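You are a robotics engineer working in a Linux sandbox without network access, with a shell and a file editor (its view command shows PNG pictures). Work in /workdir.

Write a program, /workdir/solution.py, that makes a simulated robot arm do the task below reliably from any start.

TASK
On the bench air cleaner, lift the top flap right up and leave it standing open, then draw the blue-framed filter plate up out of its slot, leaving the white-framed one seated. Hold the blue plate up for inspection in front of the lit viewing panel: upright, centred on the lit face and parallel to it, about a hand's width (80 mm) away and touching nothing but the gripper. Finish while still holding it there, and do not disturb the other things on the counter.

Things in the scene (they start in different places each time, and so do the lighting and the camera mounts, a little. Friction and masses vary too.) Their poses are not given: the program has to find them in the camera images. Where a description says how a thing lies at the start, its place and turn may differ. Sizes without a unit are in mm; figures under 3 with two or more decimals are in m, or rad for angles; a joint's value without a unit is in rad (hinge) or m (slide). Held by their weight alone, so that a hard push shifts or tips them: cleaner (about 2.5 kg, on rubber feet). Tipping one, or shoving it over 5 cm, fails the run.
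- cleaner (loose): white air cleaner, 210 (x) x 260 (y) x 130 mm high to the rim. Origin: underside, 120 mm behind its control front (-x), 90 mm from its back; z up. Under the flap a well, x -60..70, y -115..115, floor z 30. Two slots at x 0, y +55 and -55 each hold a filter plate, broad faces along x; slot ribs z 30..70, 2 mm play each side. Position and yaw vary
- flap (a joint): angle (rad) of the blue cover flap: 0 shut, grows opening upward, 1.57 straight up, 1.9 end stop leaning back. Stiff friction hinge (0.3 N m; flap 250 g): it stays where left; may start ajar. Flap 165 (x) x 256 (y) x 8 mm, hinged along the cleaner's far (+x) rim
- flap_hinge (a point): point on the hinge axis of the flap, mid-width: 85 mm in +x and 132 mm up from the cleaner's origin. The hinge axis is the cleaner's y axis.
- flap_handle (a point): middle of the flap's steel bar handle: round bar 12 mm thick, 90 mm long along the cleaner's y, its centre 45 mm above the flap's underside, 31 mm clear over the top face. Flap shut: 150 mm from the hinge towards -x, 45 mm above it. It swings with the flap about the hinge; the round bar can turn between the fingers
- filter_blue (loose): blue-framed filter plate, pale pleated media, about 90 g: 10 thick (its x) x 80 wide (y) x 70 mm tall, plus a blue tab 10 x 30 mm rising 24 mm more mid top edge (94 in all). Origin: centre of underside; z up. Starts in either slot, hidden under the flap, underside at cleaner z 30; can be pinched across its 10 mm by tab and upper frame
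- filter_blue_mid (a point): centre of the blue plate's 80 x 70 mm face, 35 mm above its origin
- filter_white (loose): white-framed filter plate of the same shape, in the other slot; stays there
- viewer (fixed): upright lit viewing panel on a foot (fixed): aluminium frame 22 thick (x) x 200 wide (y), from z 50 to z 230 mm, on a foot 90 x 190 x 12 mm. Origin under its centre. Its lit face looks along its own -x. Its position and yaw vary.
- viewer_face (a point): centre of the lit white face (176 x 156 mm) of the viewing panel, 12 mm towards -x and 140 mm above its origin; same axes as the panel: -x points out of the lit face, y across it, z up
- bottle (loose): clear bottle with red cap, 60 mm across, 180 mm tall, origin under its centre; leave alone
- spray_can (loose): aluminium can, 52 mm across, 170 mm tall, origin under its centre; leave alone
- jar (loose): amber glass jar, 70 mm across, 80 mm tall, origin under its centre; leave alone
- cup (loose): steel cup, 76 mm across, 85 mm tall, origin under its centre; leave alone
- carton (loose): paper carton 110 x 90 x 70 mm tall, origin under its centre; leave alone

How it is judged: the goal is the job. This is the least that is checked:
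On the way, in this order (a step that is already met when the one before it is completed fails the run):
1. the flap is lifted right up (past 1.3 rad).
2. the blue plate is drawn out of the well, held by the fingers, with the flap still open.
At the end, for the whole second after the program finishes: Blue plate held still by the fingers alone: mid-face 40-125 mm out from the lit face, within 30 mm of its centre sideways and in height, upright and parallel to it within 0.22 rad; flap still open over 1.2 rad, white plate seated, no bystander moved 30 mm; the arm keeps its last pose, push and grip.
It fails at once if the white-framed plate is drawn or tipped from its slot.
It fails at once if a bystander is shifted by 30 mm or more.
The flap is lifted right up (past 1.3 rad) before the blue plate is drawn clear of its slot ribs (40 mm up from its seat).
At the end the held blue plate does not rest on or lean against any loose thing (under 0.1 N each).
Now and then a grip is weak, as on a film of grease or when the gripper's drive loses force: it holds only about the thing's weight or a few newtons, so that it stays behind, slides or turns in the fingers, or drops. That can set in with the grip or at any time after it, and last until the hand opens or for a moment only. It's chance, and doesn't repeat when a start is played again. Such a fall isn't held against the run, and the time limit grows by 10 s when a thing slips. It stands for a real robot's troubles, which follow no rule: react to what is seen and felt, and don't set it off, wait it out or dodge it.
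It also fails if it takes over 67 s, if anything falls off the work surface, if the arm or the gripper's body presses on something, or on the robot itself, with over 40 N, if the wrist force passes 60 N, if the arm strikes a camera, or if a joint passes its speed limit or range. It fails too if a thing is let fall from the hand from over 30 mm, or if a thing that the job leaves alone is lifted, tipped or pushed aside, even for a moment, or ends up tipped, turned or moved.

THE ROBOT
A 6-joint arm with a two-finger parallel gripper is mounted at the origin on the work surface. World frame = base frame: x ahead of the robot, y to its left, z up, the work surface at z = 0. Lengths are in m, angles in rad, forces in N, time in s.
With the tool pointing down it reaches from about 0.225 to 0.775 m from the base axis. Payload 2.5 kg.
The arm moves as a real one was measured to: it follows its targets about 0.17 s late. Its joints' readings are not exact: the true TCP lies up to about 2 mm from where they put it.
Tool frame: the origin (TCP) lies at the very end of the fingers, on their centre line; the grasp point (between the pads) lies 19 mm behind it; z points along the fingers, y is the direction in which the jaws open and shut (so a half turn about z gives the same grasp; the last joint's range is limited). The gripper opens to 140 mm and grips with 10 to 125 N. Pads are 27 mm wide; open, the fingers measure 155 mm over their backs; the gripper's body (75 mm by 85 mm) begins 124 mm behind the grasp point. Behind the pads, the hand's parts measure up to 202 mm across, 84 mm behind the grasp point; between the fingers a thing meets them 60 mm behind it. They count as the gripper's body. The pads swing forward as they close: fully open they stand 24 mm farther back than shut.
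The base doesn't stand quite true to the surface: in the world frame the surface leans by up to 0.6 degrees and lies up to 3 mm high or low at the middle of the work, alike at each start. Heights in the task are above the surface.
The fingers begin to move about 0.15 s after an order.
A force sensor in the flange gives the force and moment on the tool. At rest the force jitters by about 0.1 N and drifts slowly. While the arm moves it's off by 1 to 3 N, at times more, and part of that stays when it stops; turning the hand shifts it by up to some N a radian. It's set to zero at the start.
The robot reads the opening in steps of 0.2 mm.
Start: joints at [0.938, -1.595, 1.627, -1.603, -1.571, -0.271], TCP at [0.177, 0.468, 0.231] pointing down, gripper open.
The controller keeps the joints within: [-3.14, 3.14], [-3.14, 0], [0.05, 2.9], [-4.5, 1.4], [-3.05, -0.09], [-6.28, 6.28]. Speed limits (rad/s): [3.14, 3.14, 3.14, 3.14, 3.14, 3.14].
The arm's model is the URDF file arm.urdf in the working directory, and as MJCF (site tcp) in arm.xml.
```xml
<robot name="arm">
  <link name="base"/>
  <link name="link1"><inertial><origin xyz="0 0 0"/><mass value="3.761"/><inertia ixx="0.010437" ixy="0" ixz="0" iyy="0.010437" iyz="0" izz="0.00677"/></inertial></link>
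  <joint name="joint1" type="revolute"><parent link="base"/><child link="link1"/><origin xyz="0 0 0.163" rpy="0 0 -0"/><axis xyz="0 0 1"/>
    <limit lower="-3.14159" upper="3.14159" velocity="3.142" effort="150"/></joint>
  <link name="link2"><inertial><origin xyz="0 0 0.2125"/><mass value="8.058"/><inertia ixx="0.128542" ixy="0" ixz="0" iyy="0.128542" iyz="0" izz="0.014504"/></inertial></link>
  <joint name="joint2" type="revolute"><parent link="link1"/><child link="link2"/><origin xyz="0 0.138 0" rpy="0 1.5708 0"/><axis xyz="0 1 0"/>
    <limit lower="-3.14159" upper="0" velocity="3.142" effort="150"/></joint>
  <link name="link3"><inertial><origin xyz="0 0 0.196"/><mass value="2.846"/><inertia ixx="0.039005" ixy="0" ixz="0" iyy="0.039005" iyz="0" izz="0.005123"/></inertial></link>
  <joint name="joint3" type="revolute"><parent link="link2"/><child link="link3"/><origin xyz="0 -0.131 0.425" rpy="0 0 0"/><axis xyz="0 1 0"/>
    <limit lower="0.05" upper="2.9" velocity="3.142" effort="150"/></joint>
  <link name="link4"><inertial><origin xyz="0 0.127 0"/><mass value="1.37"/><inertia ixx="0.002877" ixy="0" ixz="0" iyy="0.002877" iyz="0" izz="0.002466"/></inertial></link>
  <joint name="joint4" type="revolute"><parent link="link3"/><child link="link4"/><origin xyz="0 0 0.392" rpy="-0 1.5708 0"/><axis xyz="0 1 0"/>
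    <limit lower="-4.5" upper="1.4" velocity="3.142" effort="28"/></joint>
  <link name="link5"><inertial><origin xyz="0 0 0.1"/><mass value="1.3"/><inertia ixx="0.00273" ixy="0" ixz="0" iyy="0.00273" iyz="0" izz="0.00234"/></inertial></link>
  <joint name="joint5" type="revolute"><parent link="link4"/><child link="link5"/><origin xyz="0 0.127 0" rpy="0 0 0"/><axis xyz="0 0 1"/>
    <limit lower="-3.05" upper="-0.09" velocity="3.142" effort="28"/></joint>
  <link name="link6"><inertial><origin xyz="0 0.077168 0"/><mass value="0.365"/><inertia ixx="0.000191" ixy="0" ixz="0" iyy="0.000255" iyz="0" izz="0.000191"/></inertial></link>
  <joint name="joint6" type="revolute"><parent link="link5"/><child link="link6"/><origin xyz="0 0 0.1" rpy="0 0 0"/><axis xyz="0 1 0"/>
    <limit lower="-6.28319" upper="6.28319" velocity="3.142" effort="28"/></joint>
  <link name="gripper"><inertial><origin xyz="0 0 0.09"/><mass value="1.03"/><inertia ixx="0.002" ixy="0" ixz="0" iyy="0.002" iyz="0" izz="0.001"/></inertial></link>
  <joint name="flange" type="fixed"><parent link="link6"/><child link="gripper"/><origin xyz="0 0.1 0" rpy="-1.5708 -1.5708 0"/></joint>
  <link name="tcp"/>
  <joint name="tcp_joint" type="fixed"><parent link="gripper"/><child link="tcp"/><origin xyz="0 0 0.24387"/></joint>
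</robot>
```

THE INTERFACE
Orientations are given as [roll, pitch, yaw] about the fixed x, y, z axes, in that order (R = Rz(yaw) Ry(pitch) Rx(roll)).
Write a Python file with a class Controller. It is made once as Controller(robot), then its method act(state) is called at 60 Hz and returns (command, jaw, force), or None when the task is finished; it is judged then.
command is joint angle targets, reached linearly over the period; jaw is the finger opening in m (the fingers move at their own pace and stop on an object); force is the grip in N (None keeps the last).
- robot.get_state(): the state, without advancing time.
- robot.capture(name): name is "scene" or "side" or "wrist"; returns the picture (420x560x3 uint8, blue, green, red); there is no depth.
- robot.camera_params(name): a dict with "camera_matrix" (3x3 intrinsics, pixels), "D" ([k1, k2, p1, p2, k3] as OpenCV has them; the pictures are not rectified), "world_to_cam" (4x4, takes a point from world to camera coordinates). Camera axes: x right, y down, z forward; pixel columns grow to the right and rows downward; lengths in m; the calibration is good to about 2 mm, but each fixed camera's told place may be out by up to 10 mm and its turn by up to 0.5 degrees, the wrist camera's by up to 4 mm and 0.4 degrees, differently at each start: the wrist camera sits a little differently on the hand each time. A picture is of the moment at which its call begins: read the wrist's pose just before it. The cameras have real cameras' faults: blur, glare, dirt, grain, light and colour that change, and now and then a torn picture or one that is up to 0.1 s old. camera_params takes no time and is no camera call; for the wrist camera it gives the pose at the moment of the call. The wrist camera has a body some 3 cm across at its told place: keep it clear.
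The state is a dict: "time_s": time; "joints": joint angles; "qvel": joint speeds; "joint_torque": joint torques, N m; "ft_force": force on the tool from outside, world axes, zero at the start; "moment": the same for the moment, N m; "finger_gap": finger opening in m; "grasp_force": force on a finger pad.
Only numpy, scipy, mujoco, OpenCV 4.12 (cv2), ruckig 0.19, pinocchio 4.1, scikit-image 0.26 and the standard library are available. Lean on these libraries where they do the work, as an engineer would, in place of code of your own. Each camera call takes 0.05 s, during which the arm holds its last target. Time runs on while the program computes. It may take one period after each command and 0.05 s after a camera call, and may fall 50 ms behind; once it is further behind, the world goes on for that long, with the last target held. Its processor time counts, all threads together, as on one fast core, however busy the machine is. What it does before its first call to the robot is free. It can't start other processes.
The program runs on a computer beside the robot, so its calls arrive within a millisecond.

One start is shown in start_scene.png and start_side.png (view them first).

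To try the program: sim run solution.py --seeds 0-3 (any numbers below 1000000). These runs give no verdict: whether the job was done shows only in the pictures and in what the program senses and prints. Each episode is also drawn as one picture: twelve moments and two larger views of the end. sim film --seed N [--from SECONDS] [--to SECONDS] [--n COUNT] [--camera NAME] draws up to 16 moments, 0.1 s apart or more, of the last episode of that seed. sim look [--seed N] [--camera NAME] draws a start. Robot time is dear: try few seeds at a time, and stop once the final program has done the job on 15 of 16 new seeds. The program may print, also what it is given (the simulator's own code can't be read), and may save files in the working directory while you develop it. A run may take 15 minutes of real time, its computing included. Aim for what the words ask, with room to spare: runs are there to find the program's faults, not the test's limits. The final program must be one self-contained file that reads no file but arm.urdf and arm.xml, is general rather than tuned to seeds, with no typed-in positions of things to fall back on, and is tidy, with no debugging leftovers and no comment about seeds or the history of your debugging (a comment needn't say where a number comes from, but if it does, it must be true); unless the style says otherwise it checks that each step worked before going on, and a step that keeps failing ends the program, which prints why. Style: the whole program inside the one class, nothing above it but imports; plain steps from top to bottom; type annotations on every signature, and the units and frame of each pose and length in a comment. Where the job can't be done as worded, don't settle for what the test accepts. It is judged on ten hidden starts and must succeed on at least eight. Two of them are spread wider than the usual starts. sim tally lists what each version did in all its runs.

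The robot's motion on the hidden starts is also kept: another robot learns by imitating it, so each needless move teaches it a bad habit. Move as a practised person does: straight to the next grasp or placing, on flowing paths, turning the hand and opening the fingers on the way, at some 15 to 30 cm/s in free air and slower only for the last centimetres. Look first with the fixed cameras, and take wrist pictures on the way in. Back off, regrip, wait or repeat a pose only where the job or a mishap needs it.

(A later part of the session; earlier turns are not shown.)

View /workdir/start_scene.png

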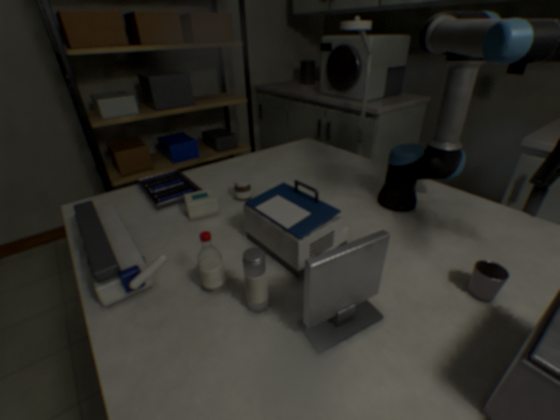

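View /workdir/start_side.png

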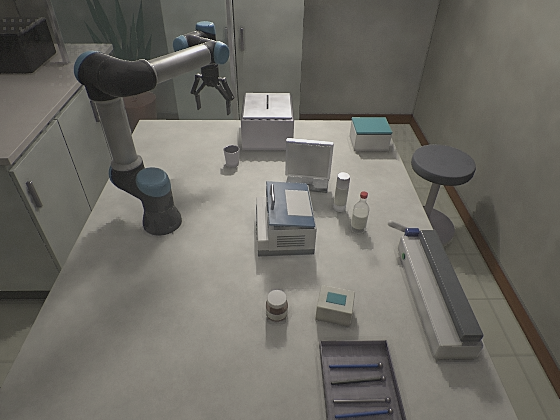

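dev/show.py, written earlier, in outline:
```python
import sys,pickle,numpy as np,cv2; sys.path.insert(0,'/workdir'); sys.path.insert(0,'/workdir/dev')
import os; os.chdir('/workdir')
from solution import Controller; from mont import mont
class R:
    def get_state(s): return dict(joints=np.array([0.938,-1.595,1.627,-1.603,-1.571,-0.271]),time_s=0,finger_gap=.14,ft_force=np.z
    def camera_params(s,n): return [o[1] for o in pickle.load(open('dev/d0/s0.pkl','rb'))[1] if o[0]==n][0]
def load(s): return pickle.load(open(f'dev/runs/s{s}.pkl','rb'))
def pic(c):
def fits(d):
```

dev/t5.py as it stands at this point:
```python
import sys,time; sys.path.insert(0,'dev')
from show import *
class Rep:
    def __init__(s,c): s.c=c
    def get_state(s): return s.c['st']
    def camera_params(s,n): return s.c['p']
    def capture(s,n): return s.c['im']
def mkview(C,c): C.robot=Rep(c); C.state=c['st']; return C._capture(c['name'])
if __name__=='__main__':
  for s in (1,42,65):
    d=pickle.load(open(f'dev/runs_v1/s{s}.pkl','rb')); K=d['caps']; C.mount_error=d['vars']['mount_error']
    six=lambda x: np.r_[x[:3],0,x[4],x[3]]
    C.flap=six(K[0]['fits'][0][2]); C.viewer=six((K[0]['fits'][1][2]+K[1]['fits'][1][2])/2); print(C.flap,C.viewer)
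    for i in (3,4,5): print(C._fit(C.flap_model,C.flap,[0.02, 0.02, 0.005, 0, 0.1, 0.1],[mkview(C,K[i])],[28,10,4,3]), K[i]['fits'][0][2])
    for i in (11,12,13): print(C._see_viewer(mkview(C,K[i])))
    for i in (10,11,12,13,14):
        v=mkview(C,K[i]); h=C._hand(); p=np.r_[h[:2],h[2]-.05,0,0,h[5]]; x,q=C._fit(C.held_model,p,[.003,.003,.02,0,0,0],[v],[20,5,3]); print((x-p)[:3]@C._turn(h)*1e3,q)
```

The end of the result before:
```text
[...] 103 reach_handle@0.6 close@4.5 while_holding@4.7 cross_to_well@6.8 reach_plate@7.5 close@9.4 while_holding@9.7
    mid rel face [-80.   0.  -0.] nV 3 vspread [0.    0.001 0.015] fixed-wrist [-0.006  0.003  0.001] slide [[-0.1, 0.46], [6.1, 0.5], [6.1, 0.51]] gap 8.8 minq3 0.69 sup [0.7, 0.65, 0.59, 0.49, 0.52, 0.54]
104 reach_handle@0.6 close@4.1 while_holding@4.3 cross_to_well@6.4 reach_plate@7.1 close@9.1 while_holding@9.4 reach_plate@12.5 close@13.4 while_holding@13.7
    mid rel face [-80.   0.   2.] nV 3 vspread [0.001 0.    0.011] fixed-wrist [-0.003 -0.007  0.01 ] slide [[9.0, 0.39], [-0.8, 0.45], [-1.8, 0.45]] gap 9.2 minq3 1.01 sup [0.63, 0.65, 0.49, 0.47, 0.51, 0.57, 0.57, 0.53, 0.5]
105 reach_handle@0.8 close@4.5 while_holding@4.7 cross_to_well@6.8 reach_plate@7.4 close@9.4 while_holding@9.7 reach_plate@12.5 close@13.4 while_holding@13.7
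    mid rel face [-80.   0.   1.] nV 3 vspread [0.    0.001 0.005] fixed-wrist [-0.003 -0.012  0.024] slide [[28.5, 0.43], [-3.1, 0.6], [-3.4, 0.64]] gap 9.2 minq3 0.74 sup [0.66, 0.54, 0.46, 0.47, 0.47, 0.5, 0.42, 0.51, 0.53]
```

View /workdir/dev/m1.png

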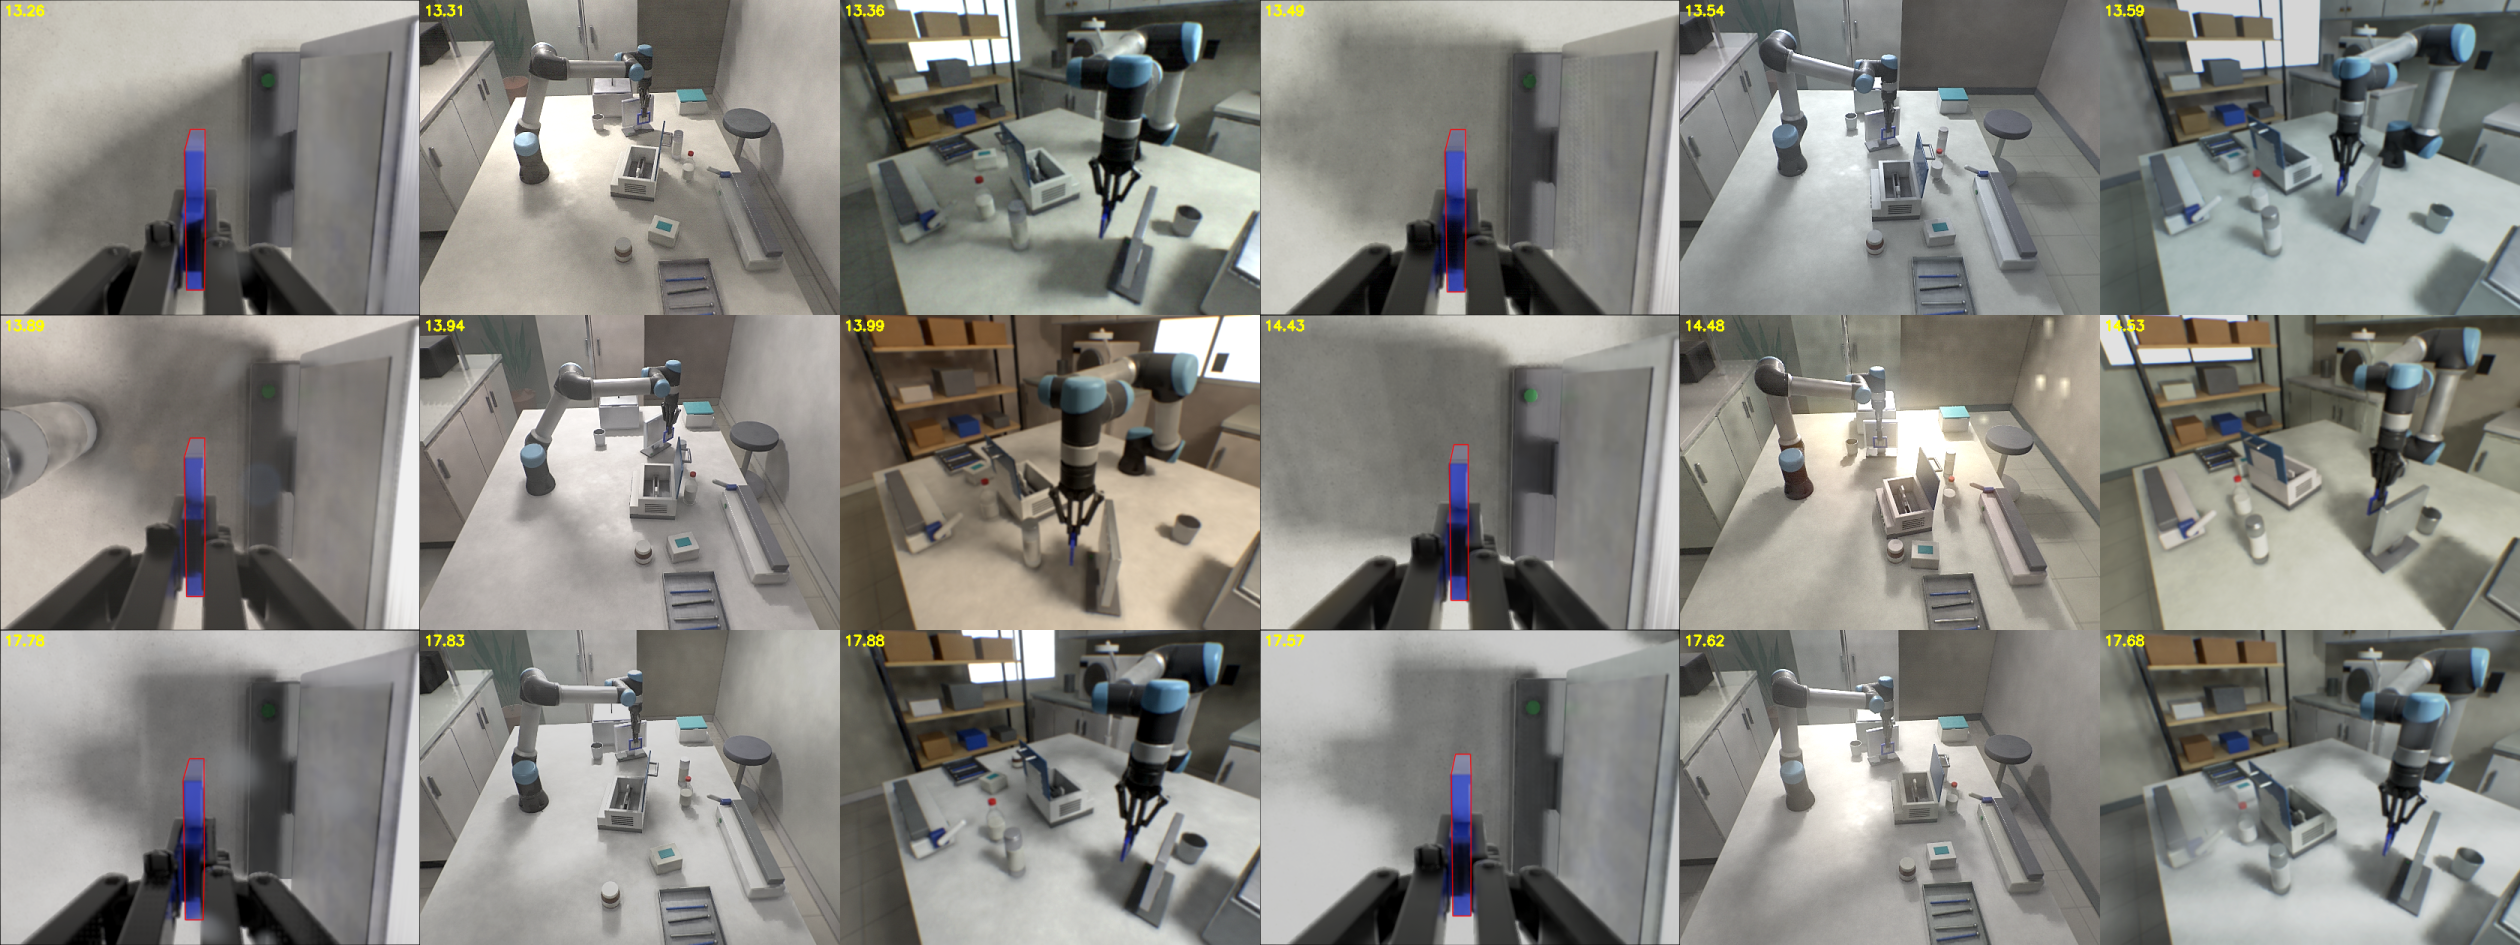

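```bash
cd /workdir; python3 - <<'E'
import sys; sys.path.insert(0,'dev')
from show import *
ims=[]
for s in (103,104,105):
    d=load(s)
    K=[c for c in d['caps'] if c['name']=='wrist' and c['st']['time_s']>9.6]
    ims+=[cv2.resize(pic(c)[130:,190:340],None,fx=2,fy=2) for c in K if c['st']['finger_gap']<.012][:6]+[np.zeros((1,1,3),'u1')]*(s!=103)
    print(s); trace(d,9.2,14.6 if s==103 else 12.4,6)
mont(ims,6,'dev/m1.png')
E
```

View /workdir/dev/m1.png

```text
103
9.23 [ 0.5553 -0.26    0.1148] v0.20 [ 1.2 -0.1 -1. ] gap 34.0 gf 0.0 ['_show_plate', '_reach_plate', '_pause'] 
9.33 [ 0.555  -0.2599  0.0972] v0.15 [-0.7  1.8 -1. ] gap 34.0 gf 0.0 ['_show_plate', '_reach_plate', '_pause'] 
9.43 [ 0.5549 -0.2598  0.0859] v0.08 [-0.4  0.7 -1.5] gap 34.0 gf 0.0 ['_show_plate', '_reach_plate', '_pause'] 
9.53 [ 0.5549 -0.2597  0.0808] v0.03 [ 0.   0.1 -2.1] gap 34.0 gf 0.0 ['_show_plate', '_close'] 
9.63 [ 0.5549 -0.2598  0.0791] v0.01 [-0.7  0.9 -1. ] gap 28.1 gf 0.0 ['_show_plate', '_close'] 
9.73 [ 0.555  -0.2599  0.0787] v0.00 [-0.7  1.   1.8] gap 9.2 gf 40.0 ['_show_plate', '_while_holding'] 
9.83 [ 0.555  -0.2599  0.0787] v0.00 [-1.3  0.8  3. ] gap 9.2 gf 40.3 ['_show_plate', '_while_holding'] 
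9.93 [ 0.5548 -0.2597  0.0795] v0.02 [-0.4  0.9 -1.5] gap 9.2 gf 39.8 ['_show_plate', '_while_holding'] 
10.03 [ 0.5547 -0.2596  0.0846] v0.08 [ 0.1  1.5 -3.2] gap 9.2 gf 39.8 ['_show_plate', '_while_holding'] 
10.13 [ 0.5548 -0.2597  0.0961] v0.15 [ 1.1  1.5 -0.9] gap 9.2 gf 39.8 ['_show_plate', '_while_holding'] 
10.23 [ 0.555  -0.2599  0.1128] v0.18 [ 0.2  1.  -1.2] gap 9.2 gf 39.8 ['_show_plate', '_while_holding'] 
10.33 [ 0.5551 -0.26    0.1318] v0.20 [ 0.1  0.3 -0.1] gap 9.2 gf 39.8 ['_show_plate', '_while_holding'] 
10.38 [ 0.5552 -0.26    0.1416] v0.20 [ 0.3  1.4 -2.4] gap 9.2 gf 39.8 ['_show_plate', '_while_holding'] cpu 0.032
10.48 [ 0.5554 -0.2601  0.1617] v0.17 [ 0.1  0.8 -0.3] gap 9.2 gf 39.8 ['_show_plate', '_while_holding'] 
10.58 [ 0.5551 -0.2599  0.1803] v0.21 [-0.3  0.7 -1.8] gap 9.2 gf 39.8 ['_show_plate', '_while_holding'] 
10.68 [ 0.5549 -0.2587  0.201 ] v0.21 [-0.4  0.3 -1.5] gap 9.2 gf 39.8 ['_show_plate', '_while_holding'] 
10.78 [ 0.5535 -0.2531  0.2203] v0.20 [-2.3  0.1 -1.2] gap 9.2 gf 39.8 ['_show_plate', '_while_holding'] 
10.88 [ 0.5504 -0.241   0.2356] v0.20 [0.5 0.4 0.1] gap 9.5 gf 21.9 ['_show_plate', '_while_holding'] 
10.98 [ 0.5457 -0.2223  0.2446] v0.23 [-0.1  0.2  0.6] gap 9.9 gf 6.9 ['_show_plate', '_while_holding'] 
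11.08 [ 0.54   -0.2     0.2484] v0.24 [-0.2  0.4 -0.7] gap 8.8 gf 46.5 ['_show_plate', '_while_holding'] 
11.18 [ 0.5339 -0.1763  0.2496] v0.25 [ 0.3  1.3 -1.4] gap 8.8 gf 46.5 ['_show_plate', '_while_holding'] 
11.28 [ 0.5277 -0.1522  0.25  ] v0.25 [-0.6 -0.  -1.3] gap 8.8 gf 46.5 ['_show_plate', '_while_holding'] 
11.38 [ 0.5215 -0.128   0.2501] v0.25 [-1.9  3.4 -0.3] gap 8.8 gf 46.5 ['_show_plate', '_while_holding'] 
11.48 [ 0.5153 -0.1038  0.2501] v0.25 [ 0.2  2.1 -2. ] gap 8.8 gf 46.5 ['_show_plate', '_while_holding'] 
11.58 [ 0.509  -0.0796  0.2501] v0.25 [-1.4  3.3 -1.6] gap 8.8 gf 46.5 ['_show_plate', '_while_holding'] 
11.68 [ 0.5028 -0.0554  0.2501] v0.25 [-0.4  1.2 -2.7] gap 8.8 gf 46.6 ['_show_plate', '_while_holding'] 
11.78 [ 0.4966 -0.0312  0.2501] v0.25 [-1.2  0.7 -0.9] gap 8.8 gf 46.6 ['_show_plate', '_while_holding'] 
11.88 [ 0.4904 -0.007   0.25  ] v0.25 [-0.4  1.1 -3.2] gap 8.8 gf 46.6 ['_show_plate', '_while_holding'] 
11.98 [0.4841 0.0172 0.25  ] v0.25 [-1.2  2.2 -1. ] gap 8.8 gf 46.6 ['_show_plate', '_while_holding'] 
12.08 [0.4779 0.0414 0.25  ] v0.25 [-0.3  0.5 -2.2] gap 8.8 gf 46.6 ['_show_plate', '_while_holding'] 
12.18 [0.4717 0.0656 0.25  ] v0.25 [-1.5  2.6 -1.2] gap 8.8 gf 46.6 ['_show_plate', '_while_holding'] 
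12.28 [0.4654 0.0898 0.25  ] v0.25 [-1.4  1.3 -1.6] gap 8.8 gf 46.6 ['_show_plate', '_while_holding'] 
12.38 [0.4592 0.1139 0.25  ] v0.25 [-0.6  2.7 -1.7] gap 8.8 gf 46.6 ['_show_plate', '_while_holding'] 
12.48 [0.453  0.1381 0.25  ] v0.25 [-0.3  4.  -1.4] gap 8.8 gf 46.6 ['_show_plate', '_while_holding'] 
12.58 [0.4467 0.1622 0.25  ] v0.25 [-0.8  1.6 -1.6] gap 8.8 gf 46.6 ['_show_plate', '_while_holding'] 
12.63 [0.4437 0.1741 0.2499] v0.24 [-1.   1.7 -1.3] gap 8.8 gf 46.6 ['_show_plate', '_while_holding'] cpu 0.036
12.73 [0.438  0.1955 0.25  ] v0.17 [-1.3  3.9 -1.9] gap 8.8 gf 46.6 ['_show_plate', '_while_holding'] 
12.83 [0.4346 0.2104 0.2499] v0.13 [-1.6  3.6 -1.3] gap 8.8 gf 46.6 ['_show_plate', '_while_holding'] 
12.85 [0.4343 0.2123 0.2499] v0.11 [-3.   3.3 -1.2] gap 8.8 gf 46.6 ['_show_plate', '_while_holding'] cpu 0.036
12.98 [0.4346 0.2211 0.2469] v0.06 [-1.7  3.1 -0. ] gap 8.8 gf 46.6 ['_show_plate', '_while_holding'] 
13.07 [0.4354 0.2225 0.2404] v0.10 [-2.   2.8 -1. ] gap 8.8 gf 46.6 ['_show_plate', '_while_holding'] cpu 0.034
13.13 [0.4357 0.2229 0.2325] v0.13 [-1.6  2.2 -2. ] gap 8.8 gf 46.6 ['_show_plate', '_while_holding'] 
13.23 [0.4359 0.2231 0.2206] v0.13 [-2.1  3.  -0.1] gap 8.8 gf 46.6 ['_show_plate', '_while_holding'] 
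13.33 [0.4361 0.223  0.2065] v0.14 [-1.   2.6 -0.7] gap 8.8 gf 46.6 ['_show_plate', '_while_holding'] 
13.43 [0.4361 0.223  0.1923] v0.14 [-2.4  2.  -0.9] gap 8.8 gf 46.6 ['_show_plate', '_while_holding'] 
13.53 [0.4361 0.223  0.1784] v0.14 [-2.7  1.8 -0.9] gap 8.8 gf 46.6 ['_show_plate', '_while_holding'] 
13.63 [0.4359 0.223  0.1662] v0.10 [-2.   2.1 -1.5] gap 8.8 gf 46.6 ['_show_plate', '_while_holding'] 
13.73 [0.4358 0.2229 0.1589] v0.05 [-1.7  1.1 -0.6] gap 8.8 gf 46.6 ['_show_plate', '_while_holding'] 
13.83 [0.4359 0.223  0.156 ] v0.02 [-2.   1.7 -0.7] gap 8.8 gf 46.6 ['_show_plate', '_while_holding'] 
13.90 [0.4359 0.223  0.1552] v0.01 [-2.1  1.1 -1.4] gap 8.8 gf 46.6 ['_show_plate', '_while_holding'] cpu 0.030
13.98 [0.4359 0.223  0.1548] v0.00 [-2.7  2.5 -1.5] gap 8.8 gf 46.6 ['_show_plate', '_while_holding'] 
14.08 [0.4359 0.223  0.1551] v0.01 [-2.2  1.7 -1.8] gap 8.8 gf 46.6 ['_show_plate', '_while_holding'] 
14.18 [0.4359 0.223  0.1571] v0.03 [-2.4  1.6 -1.5] gap 8.8 gf 46.6 ['_show_plate', '_while_holding'] 
14.28 [0.436  0.223  0.1594] v0.02 [-2.3  2.1 -1.1] gap 8.8 gf 46.6 ['_show_plate', '_while_holding'] 
14.38 [0.436  0.223  0.1604] v0.01 [-2.7  2.3 -0.8] gap 8.8 gf 46.6 ['_show_plate', '_while_holding'] 
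104
9.23 [ 0.4692 -0.1557  0.0798] v0.02 [0.8 0.  0.8] gap 34.0 gf 0.0 ['_show_plate', '_close'] 
9.33 [ 0.4692 -0.1557  0.0788] v0.00 [0.4 0.3 0.6] gap 15.8 gf 0.0 ['_show_plate', '_close'] 
9.43 [ 0.4694 -0.1558  0.0788] v0.00 [-0.9  1.   5.4] gap 9.2 gf 40.4 ['_show_plate', '_while_holding'] 
9.53 [ 0.4693 -0.1557  0.0789] v0.01 [-0.5  0.1 -0.5] gap 9.2 gf 39.8 ['_show_plate', '_while_holding'] 
9.63 [ 0.469  -0.1556  0.0814] v0.05 [ 0.1 -0.3 -2.1] gap 9.2 gf 39.8 ['_show_plate', '_while_holding'] 
9.73 [ 0.469  -0.1556  0.0896] v0.12 [ 0.4 -0.3 -1.9] gap 9.2 gf 39.8 ['_show_plate', '_while_holding'] 
9.83 [ 0.4692 -0.1557  0.1041] v0.17 [ 0.5  0.2 -1.4] gap 9.2 gf 39.8 ['_show_plate', '_while_holding'] 
9.93 [ 0.4694 -0.1558  0.1223] v0.19 [ 0.1 -0.6 -1.1] gap 9.2 gf 39.8 ['_show_plate', '_while_holding'] 
10.03 [ 0.4695 -0.1559  0.1417] v0.20 [-2.  -0.2 -1.9] gap 9.2 gf 39.8 ['_show_plate', '_while_holding'] cpu 0.018
10.18 [ 0.4699 -0.1562  0.1675] v0.07 [0.7 1.3 1.1] gap 9.2 gf 39.8 ['_show_plate', '_while_holding'] 
10.28 [ 0.4696 -0.156   0.1696] v0.02 [ 0.6 -0.   1. ] gap 9.2 gf 39.8 ['_show_plate', '_while_holding'] 
10.38 [ 0.4694 -0.1558  0.1654] v0.06 [ 1.4  0.3 -0.2] gap 9.2 gf 39.8 ['_show_plate', '_while_holding'] 
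10.48 [ 0.4693 -0.1557  0.1587] v0.07 [0.1 0.2 0.3] gap 9.2 gf 39.8 ['_show_plate', '_while_holding'] 
10.58 [ 0.4693 -0.1557  0.1511] v0.08 [ 0.6  0.8 -1. ] gap 9.2 gf 39.8 ['_show_plate', '_while_holding'] 
10.68 [ 0.4692 -0.1557  0.1432] v0.08 [-0.4  0.6 -0.7] gap 9.2 gf 39.8 ['_show_plate', '_while_holding'] 
10.78 [ 0.4693 -0.1557  0.1352] v0.08 [-0.1 -0.3 -0.9] gap 9.2 gf 39.8 ['_show_plate', '_while_holding'] 
10.88 [ 0.4693 -0.1557  0.1272] v0.08 [-0.2 -0.4 -1. ] gap 9.2 gf 39.8 ['_show_plate', '_while_holding'] 
10.98 [ 0.4693 -0.1557  0.1192] v0.08 [ 1.   0.7 -0.1] gap 9.2 gf 39.8 ['_show_plate', '_while_holding'] 
11.08 [ 0.4693 -0.1557  0.1112] v0.08 [-0.7  0.6 -0.7] gap 9.2 gf 39.8 ['_show_plate', '_while_holding'] 
11.18 [ 0.4693 -0.1557  0.1032] v0.08 [ 0.   0.7 -1.4] gap 9.2 gf 39.8 ['_show_plate', '_while_holding'] 
11.28 [ 0.4692 -0.1557  0.0956] v0.07 [ 0.7 -0.8  0.2] gap 9.2 gf 39.8 ['_show_plate', '_while_holding'] 
11.38 [ 0.4691 -0.1556  0.0904] v0.03 [-0.7  0.7 -0.9] gap 9.2 gf 39.8 ['_show_plate', '_while_holding'] 
11.48 [ 0.4691 -0.1556  0.0883] v0.01 [-0.3  0.8 -0.8] gap 9.2 gf 39.8 ['_show_plate', '_pause'] 
11.58 [ 0.4692 -0.1557  0.0876] v0.00 [ 0.2  1.  -0.7] gap 9.2 gf 39.8 ['_show_plate', '_pause'] 
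11.68 [ 0.4692 -0.1557  0.0875] v0.00 [0.1 1.1 0.1] gap 27.4 gf 0.0 ['_show_plate', '_pause'] 
11.78 [ 0.4692 -0.1557  0.0875] v0.00 [-0.4  1.4 -0.2] gap 34.0 gf 0.0 ['_show_plate', '_pause'] 
11.88 [ 0.4692 -0.1557  0.0879] v0.01 [-0.6  0.9 -0.3] gap 34.0 gf 0.0 ['_show_plate', '_pause'] 
11.98 [ 0.4691 -0.1556  0.0914] v0.06 [-0.3  0.2 -1.4] gap 34.0 gf 0.0 ['_show_plate', '_pause'] 
12.08 [ 0.4691 -0.1556  0.1009] v0.13 [-1.4  0.1 -1.6] gap 34.0 gf 0.0 ['_show_plate', '_pause'] 
12.18 [ 0.4693 -0.1557  0.1169] v0.19 [-1.  -0.5 -1.9] gap 34.0 gf 0.0 ['_show_plate', '_pause'] 
12.28 [ 0.4695 -0.1559  0.1368] v0.20 [ 0.5 -0.3 -0.1] gap 34.0 gf 0.0 ['_show_plate', '_pause'] 
12.38 [ 0.4697 -0.156   0.1556] v0.17 [0.3 0.7 1.9] gap 34.0 gf 0.0 ['_show_plate', '_pause'] 
105
9.26 [ 0.6115 -0.1288  0.1045] v0.17 [-1.6 -0.6 -0.2] gap 34.0 gf 0.0 ['_show_plate', '_reach_plate', '_pause'] 
9.36 [ 0.6113 -0.1287  0.0902] v0.11 [0.4 0.4 0.1] gap 34.0 gf 0.0 ['_show_plate', '_reach_plate', '_pause'] 
9.46 [ 0.6112 -0.1287  0.0825] v0.05 [ 0.3  0.9 -0.7] gap 34.0 gf 0.0 ['_show_plate', '_close'] 
9.56 [ 0.6112 -0.1287  0.0797] v0.02 [-0.2  0.5 -0.1] gap 34.0 gf 0.0 ['_show_plate', '_close'] 
9.66 [ 0.6113 -0.1287  0.0788] v0.00 [-0.9 -0.1 -0.3] gap 15.8 gf 0.0 ['_show_plate', '_close'] 
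9.76 [ 0.6114 -0.1288  0.0788] v0.00 [-1.4 -0.2  3.5] gap 9.2 gf 40.3 ['_show_plate', '_while_holding'] 
9.86 [ 0.6113 -0.1288  0.0789] v0.01 [-1.2  0.3 -0.9] gap 9.2 gf 39.9 ['_show_plate', '_while_holding'] 
9.96 [ 0.6111 -0.1286  0.0814] v0.05 [-0.9  0.4 -2. ] gap 9.2 gf 39.9 ['_show_plate', '_while_holding'] 
10.06 [ 0.6111 -0.1286  0.0896] v0.12 [-0.6  0.1 -1.4] gap 9.2 gf 39.9 ['_show_plate', '_while_holding'] 
10.16 [ 0.6112 -0.1287  0.1041] v0.17 [-0.   0.8 -1.5] gap 9.2 gf 39.9 ['_show_plate', '_while_holding'] 
10.26 [ 0.6115 -0.1288  0.1223] v0.19 [-1.   0.9 -1.5] gap 9.2 gf 39.9 ['_show_plate', '_while_holding'] 
10.36 [ 0.6116 -0.1288  0.1417] v0.20 [-1.2 -1.  -1. ] gap 9.2 gf 39.9 ['_show_plate', '_while_holding'] cpu 0.023
10.51 [ 0.612  -0.129   0.1677] v0.07 [-1.  -0.6  1.5] gap 9.2 gf 39.9 ['_show_plate', '_while_holding'] 
10.61 [ 0.6117 -0.1289  0.1698] v0.02 [-1.   0.2 -0.1] gap 9.2 gf 39.9 ['_show_plate', '_while_holding'] 
10.71 [ 0.6114 -0.1288  0.1655] v0.06 [-1.9  0.4 -0.6] gap 9.2 gf 39.9 ['_show_plate', '_while_holding'] 
10.81 [ 0.6114 -0.1287  0.1588] v0.07 [-0.6 -0.5 -1.2] gap 9.2 gf 39.9 ['_show_plate', '_while_holding'] 
10.91 [ 0.6113 -0.1287  0.1511] v0.08 [-0.8 -1.1 -0.8] gap 9.2 gf 39.9 ['_show_plate', '_while_holding'] 
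11.01 [ 0.6113 -0.1287  0.1432] v0.08 [-1.3 -0.  -1. ] gap 9.2 gf 39.9 ['_show_plate', '_while_holding'] 
11.11 [ 0.6113 -0.1287  0.1353] v0.08 [-1.2  0.  -1.6] gap 9.2 gf 39.9 ['_show_plate', '_while_holding'] 
11.21 [ 0.6113 -0.1287  0.1273] v0.08 [-0.7  0.5 -0.9] gap 9.2 gf 39.9 ['_show_plate', '_while_holding'] 
11.31 [ 0.6113 -0.1287  0.1193] v0.08 [-1.   0.1 -0.3] gap 9.2 gf 39.9 ['_show_plate', '_while_holding'] 
11.41 [ 0.6112 -0.1287  0.1124] v0.06 [-1.7  0.8 -0.4] gap 9.2 gf 39.9 ['_show_plate', '_while_holding'] 
11.51 [ 0.6112 -0.1287  0.1087] v0.02 [-1.1 -0.1 -0.8] gap 9.2 gf 39.9 ['_show_plate', '_while_holding'] 
11.61 [ 0.6112 -0.1287  0.1074] v0.01 [-0.8  0.3  0.1] gap 9.2 gf 39.9 ['_show_plate', '_pause'] 
11.71 [ 0.6112 -0.1287  0.1071] v0.00 [-1.  -0.1  0.7] gap 15.1 gf 0.0 ['_show_plate', '_pause'] 
11.81 [ 0.6113 -0.1287  0.107 ] v0.00 [-1.   0.1  0.6] gap 33.8 gf 0.0 ['_show_plate', '_pause'] 
11.91 [ 0.6113 -0.1287  0.1071] v0.00 [-0.4 -0.1  0. ] gap 34.0 gf 0.0 ['_show_plate', '_pause'] 
12.01 [ 0.6112 -0.1287  0.1086] v0.03 [-0.4  0.9 -1. ] gap 34.0 gf 0.0 ['_show_plate', '_pause'] 
12.11 [ 0.6111 -0.1287  0.1147] v0.09 [-0.8  0.3 -1.3] gap 34.0 gf 0.0 ['_show_plate', '_pause'] 
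12.21 [ 0.6113 -0.1287  0.1273] v0.15 [-1.3  0.4 -0.2] gap 34.0 gf 0.0 ['_show_plate', '_pause'] 
12.31 [ 0.6115 -0.1288  0.144 ] v0.17 [-1.2  0.5 -0.9] gap 34.0 gf 0.0 ['_show_plate', '_pause']
```

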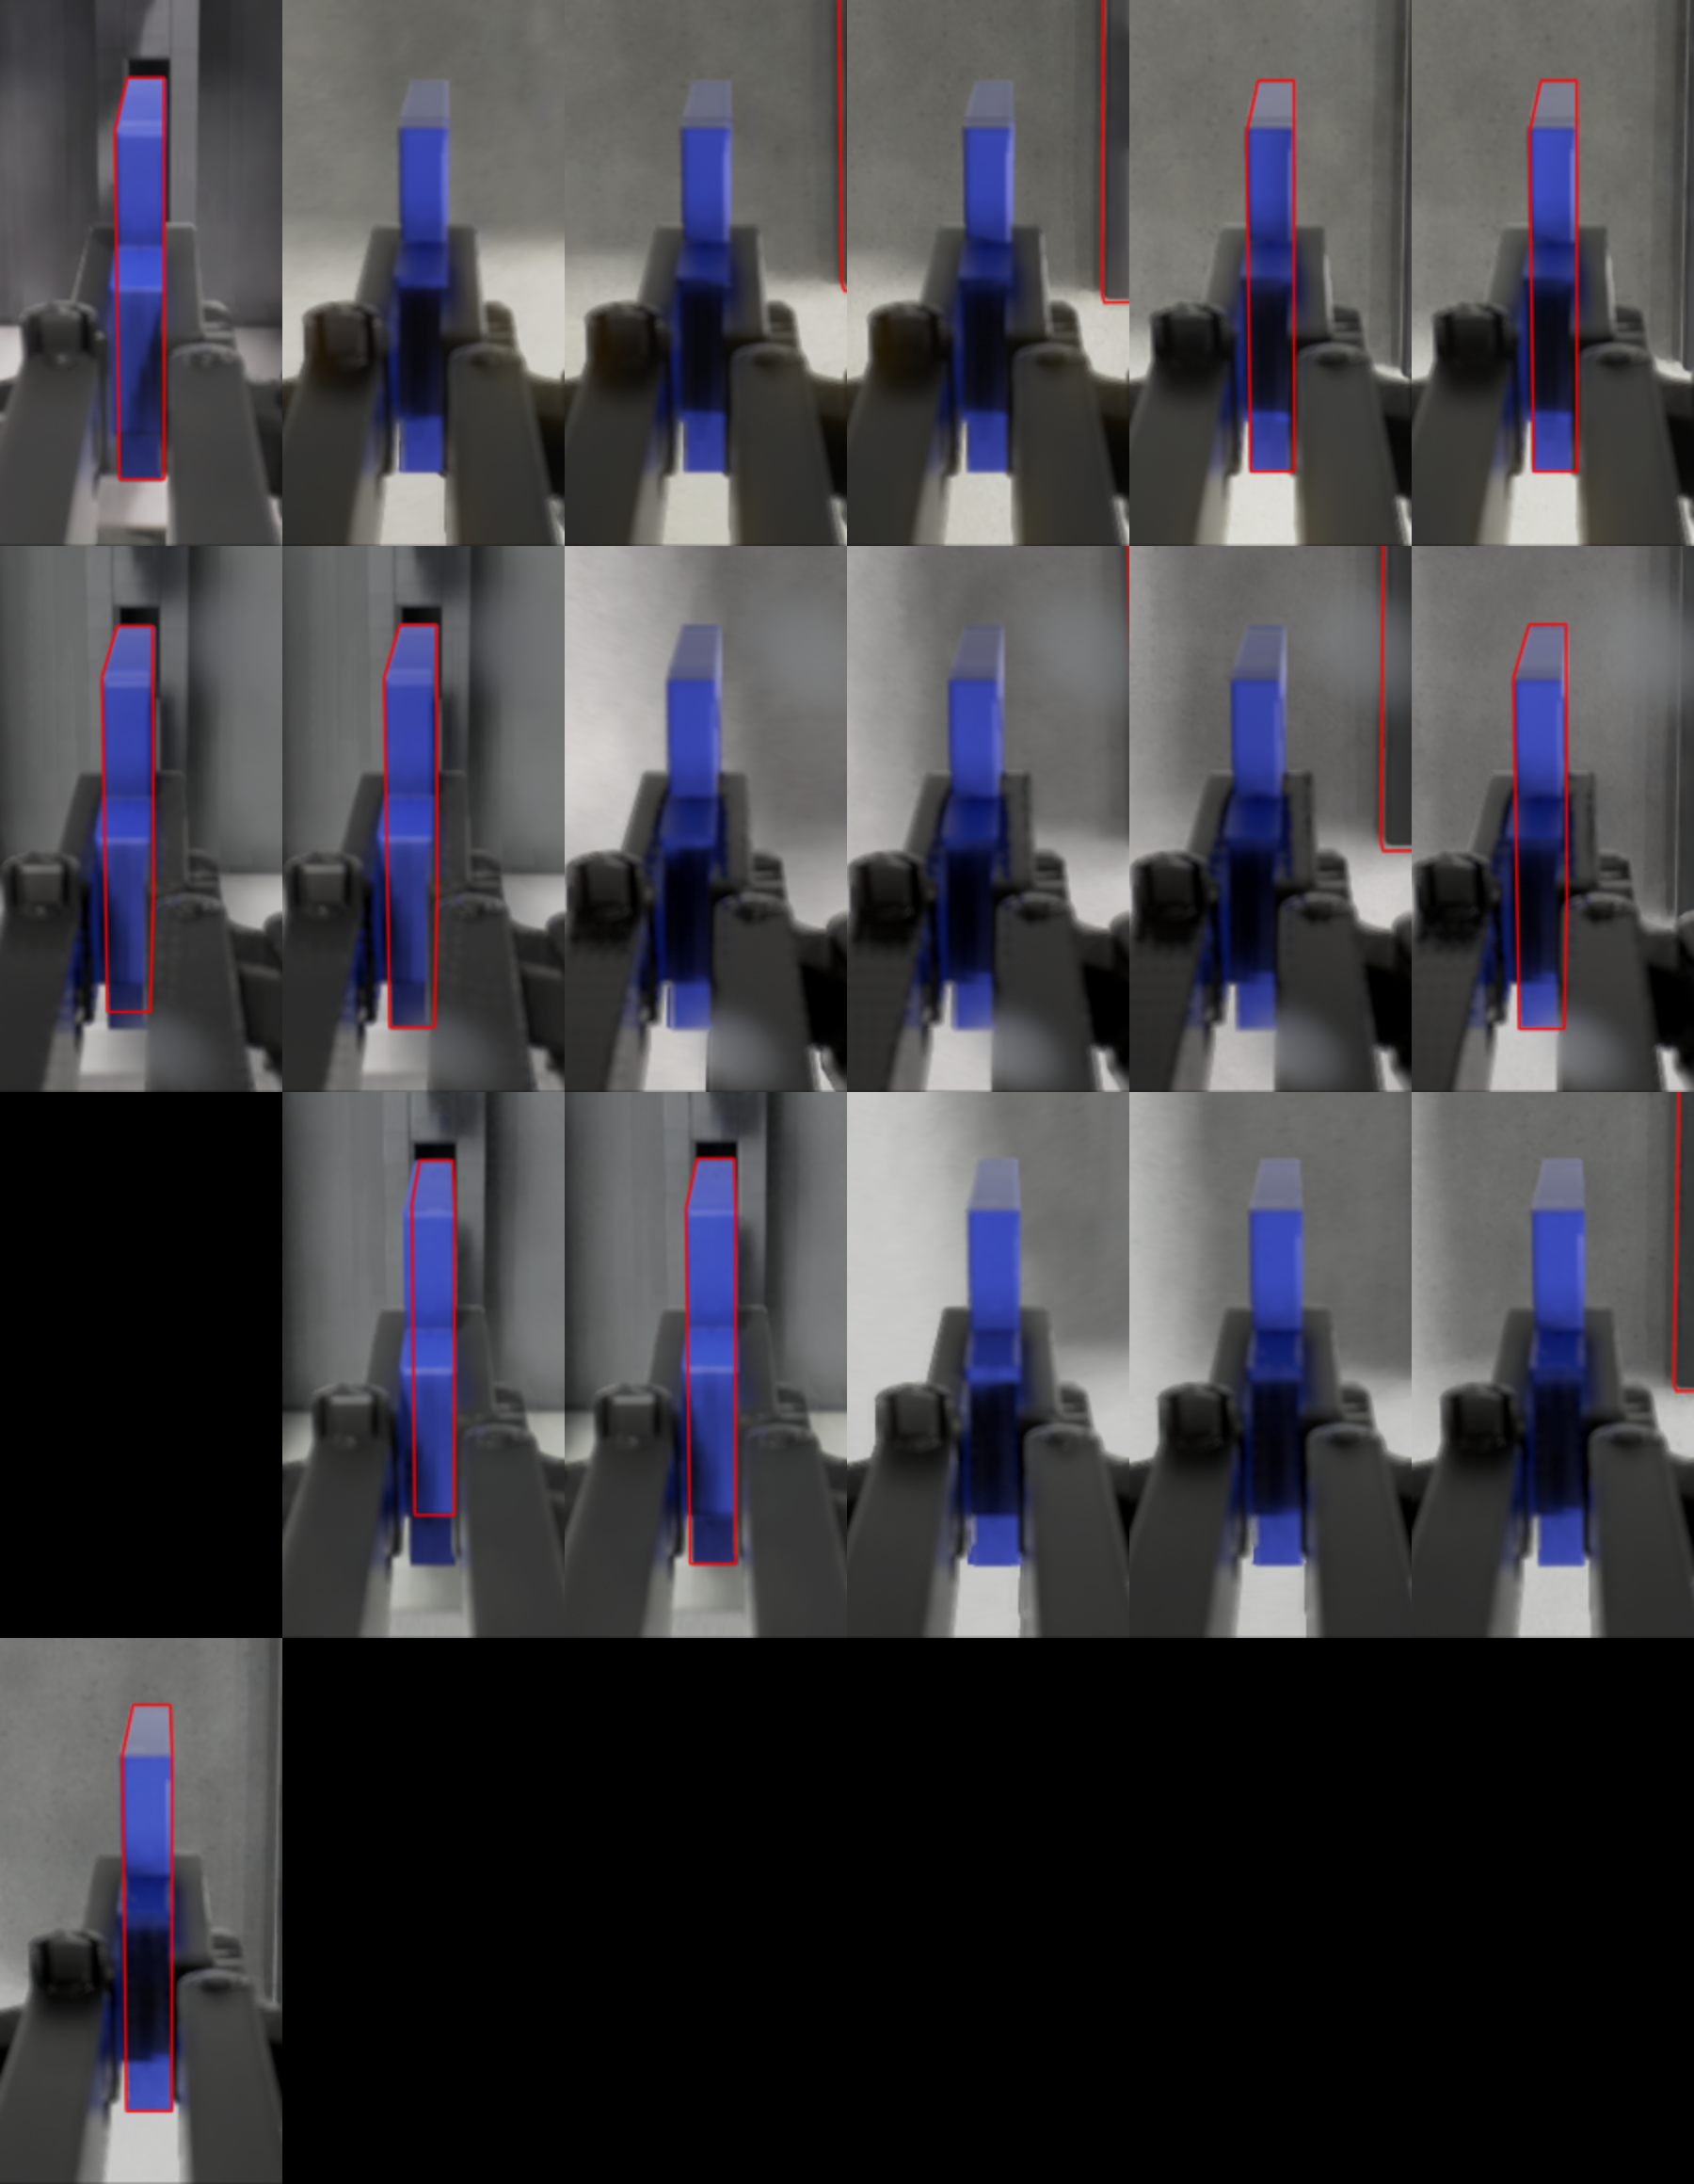

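```bash
cd /workdir; python3 - <<'E'
import sys; sys.path.insert(0,'dev')
from t5 import *
ims=[]
for s in (102,100,105):
    d=load(s); c=d['caps'][-1]; v=mkview(C,c); h=v.hand
    X,Z=np.meshgrid(np.arange(-120,120,.5),np.arange(300,-70,-.5)); P=C._place(h,np.stack([X,0*X,Z],-1).reshape(-1,3)/1e3)@v.projection[:,:3].T+v.projection[:,3]
    im=pic(c); r=cv2.remap(im,(P[:,0]/P[:,2]).reshape(X.shape).astype('f4'),(P[:,1]/P[:,2]).reshape(X.shape).astype('f4'),cv2.INTER_CUBIC)
    for z in range(0,300,25): cv2.line(r,(0,600-2*z),(480,600-2*z),(0,255,255),1); cv2.putText(r,str(z),(0,598-2*z),0,.4,(0,0,255))
    for x in range(-100,101,25): cv2.line(r,(240+2*x,0),(240+2*x,740),(0,255,255),1)
    ims.append(r)
mont(ims,3,'dev/m1.png')
E
```

View /workdir/dev/m1.png

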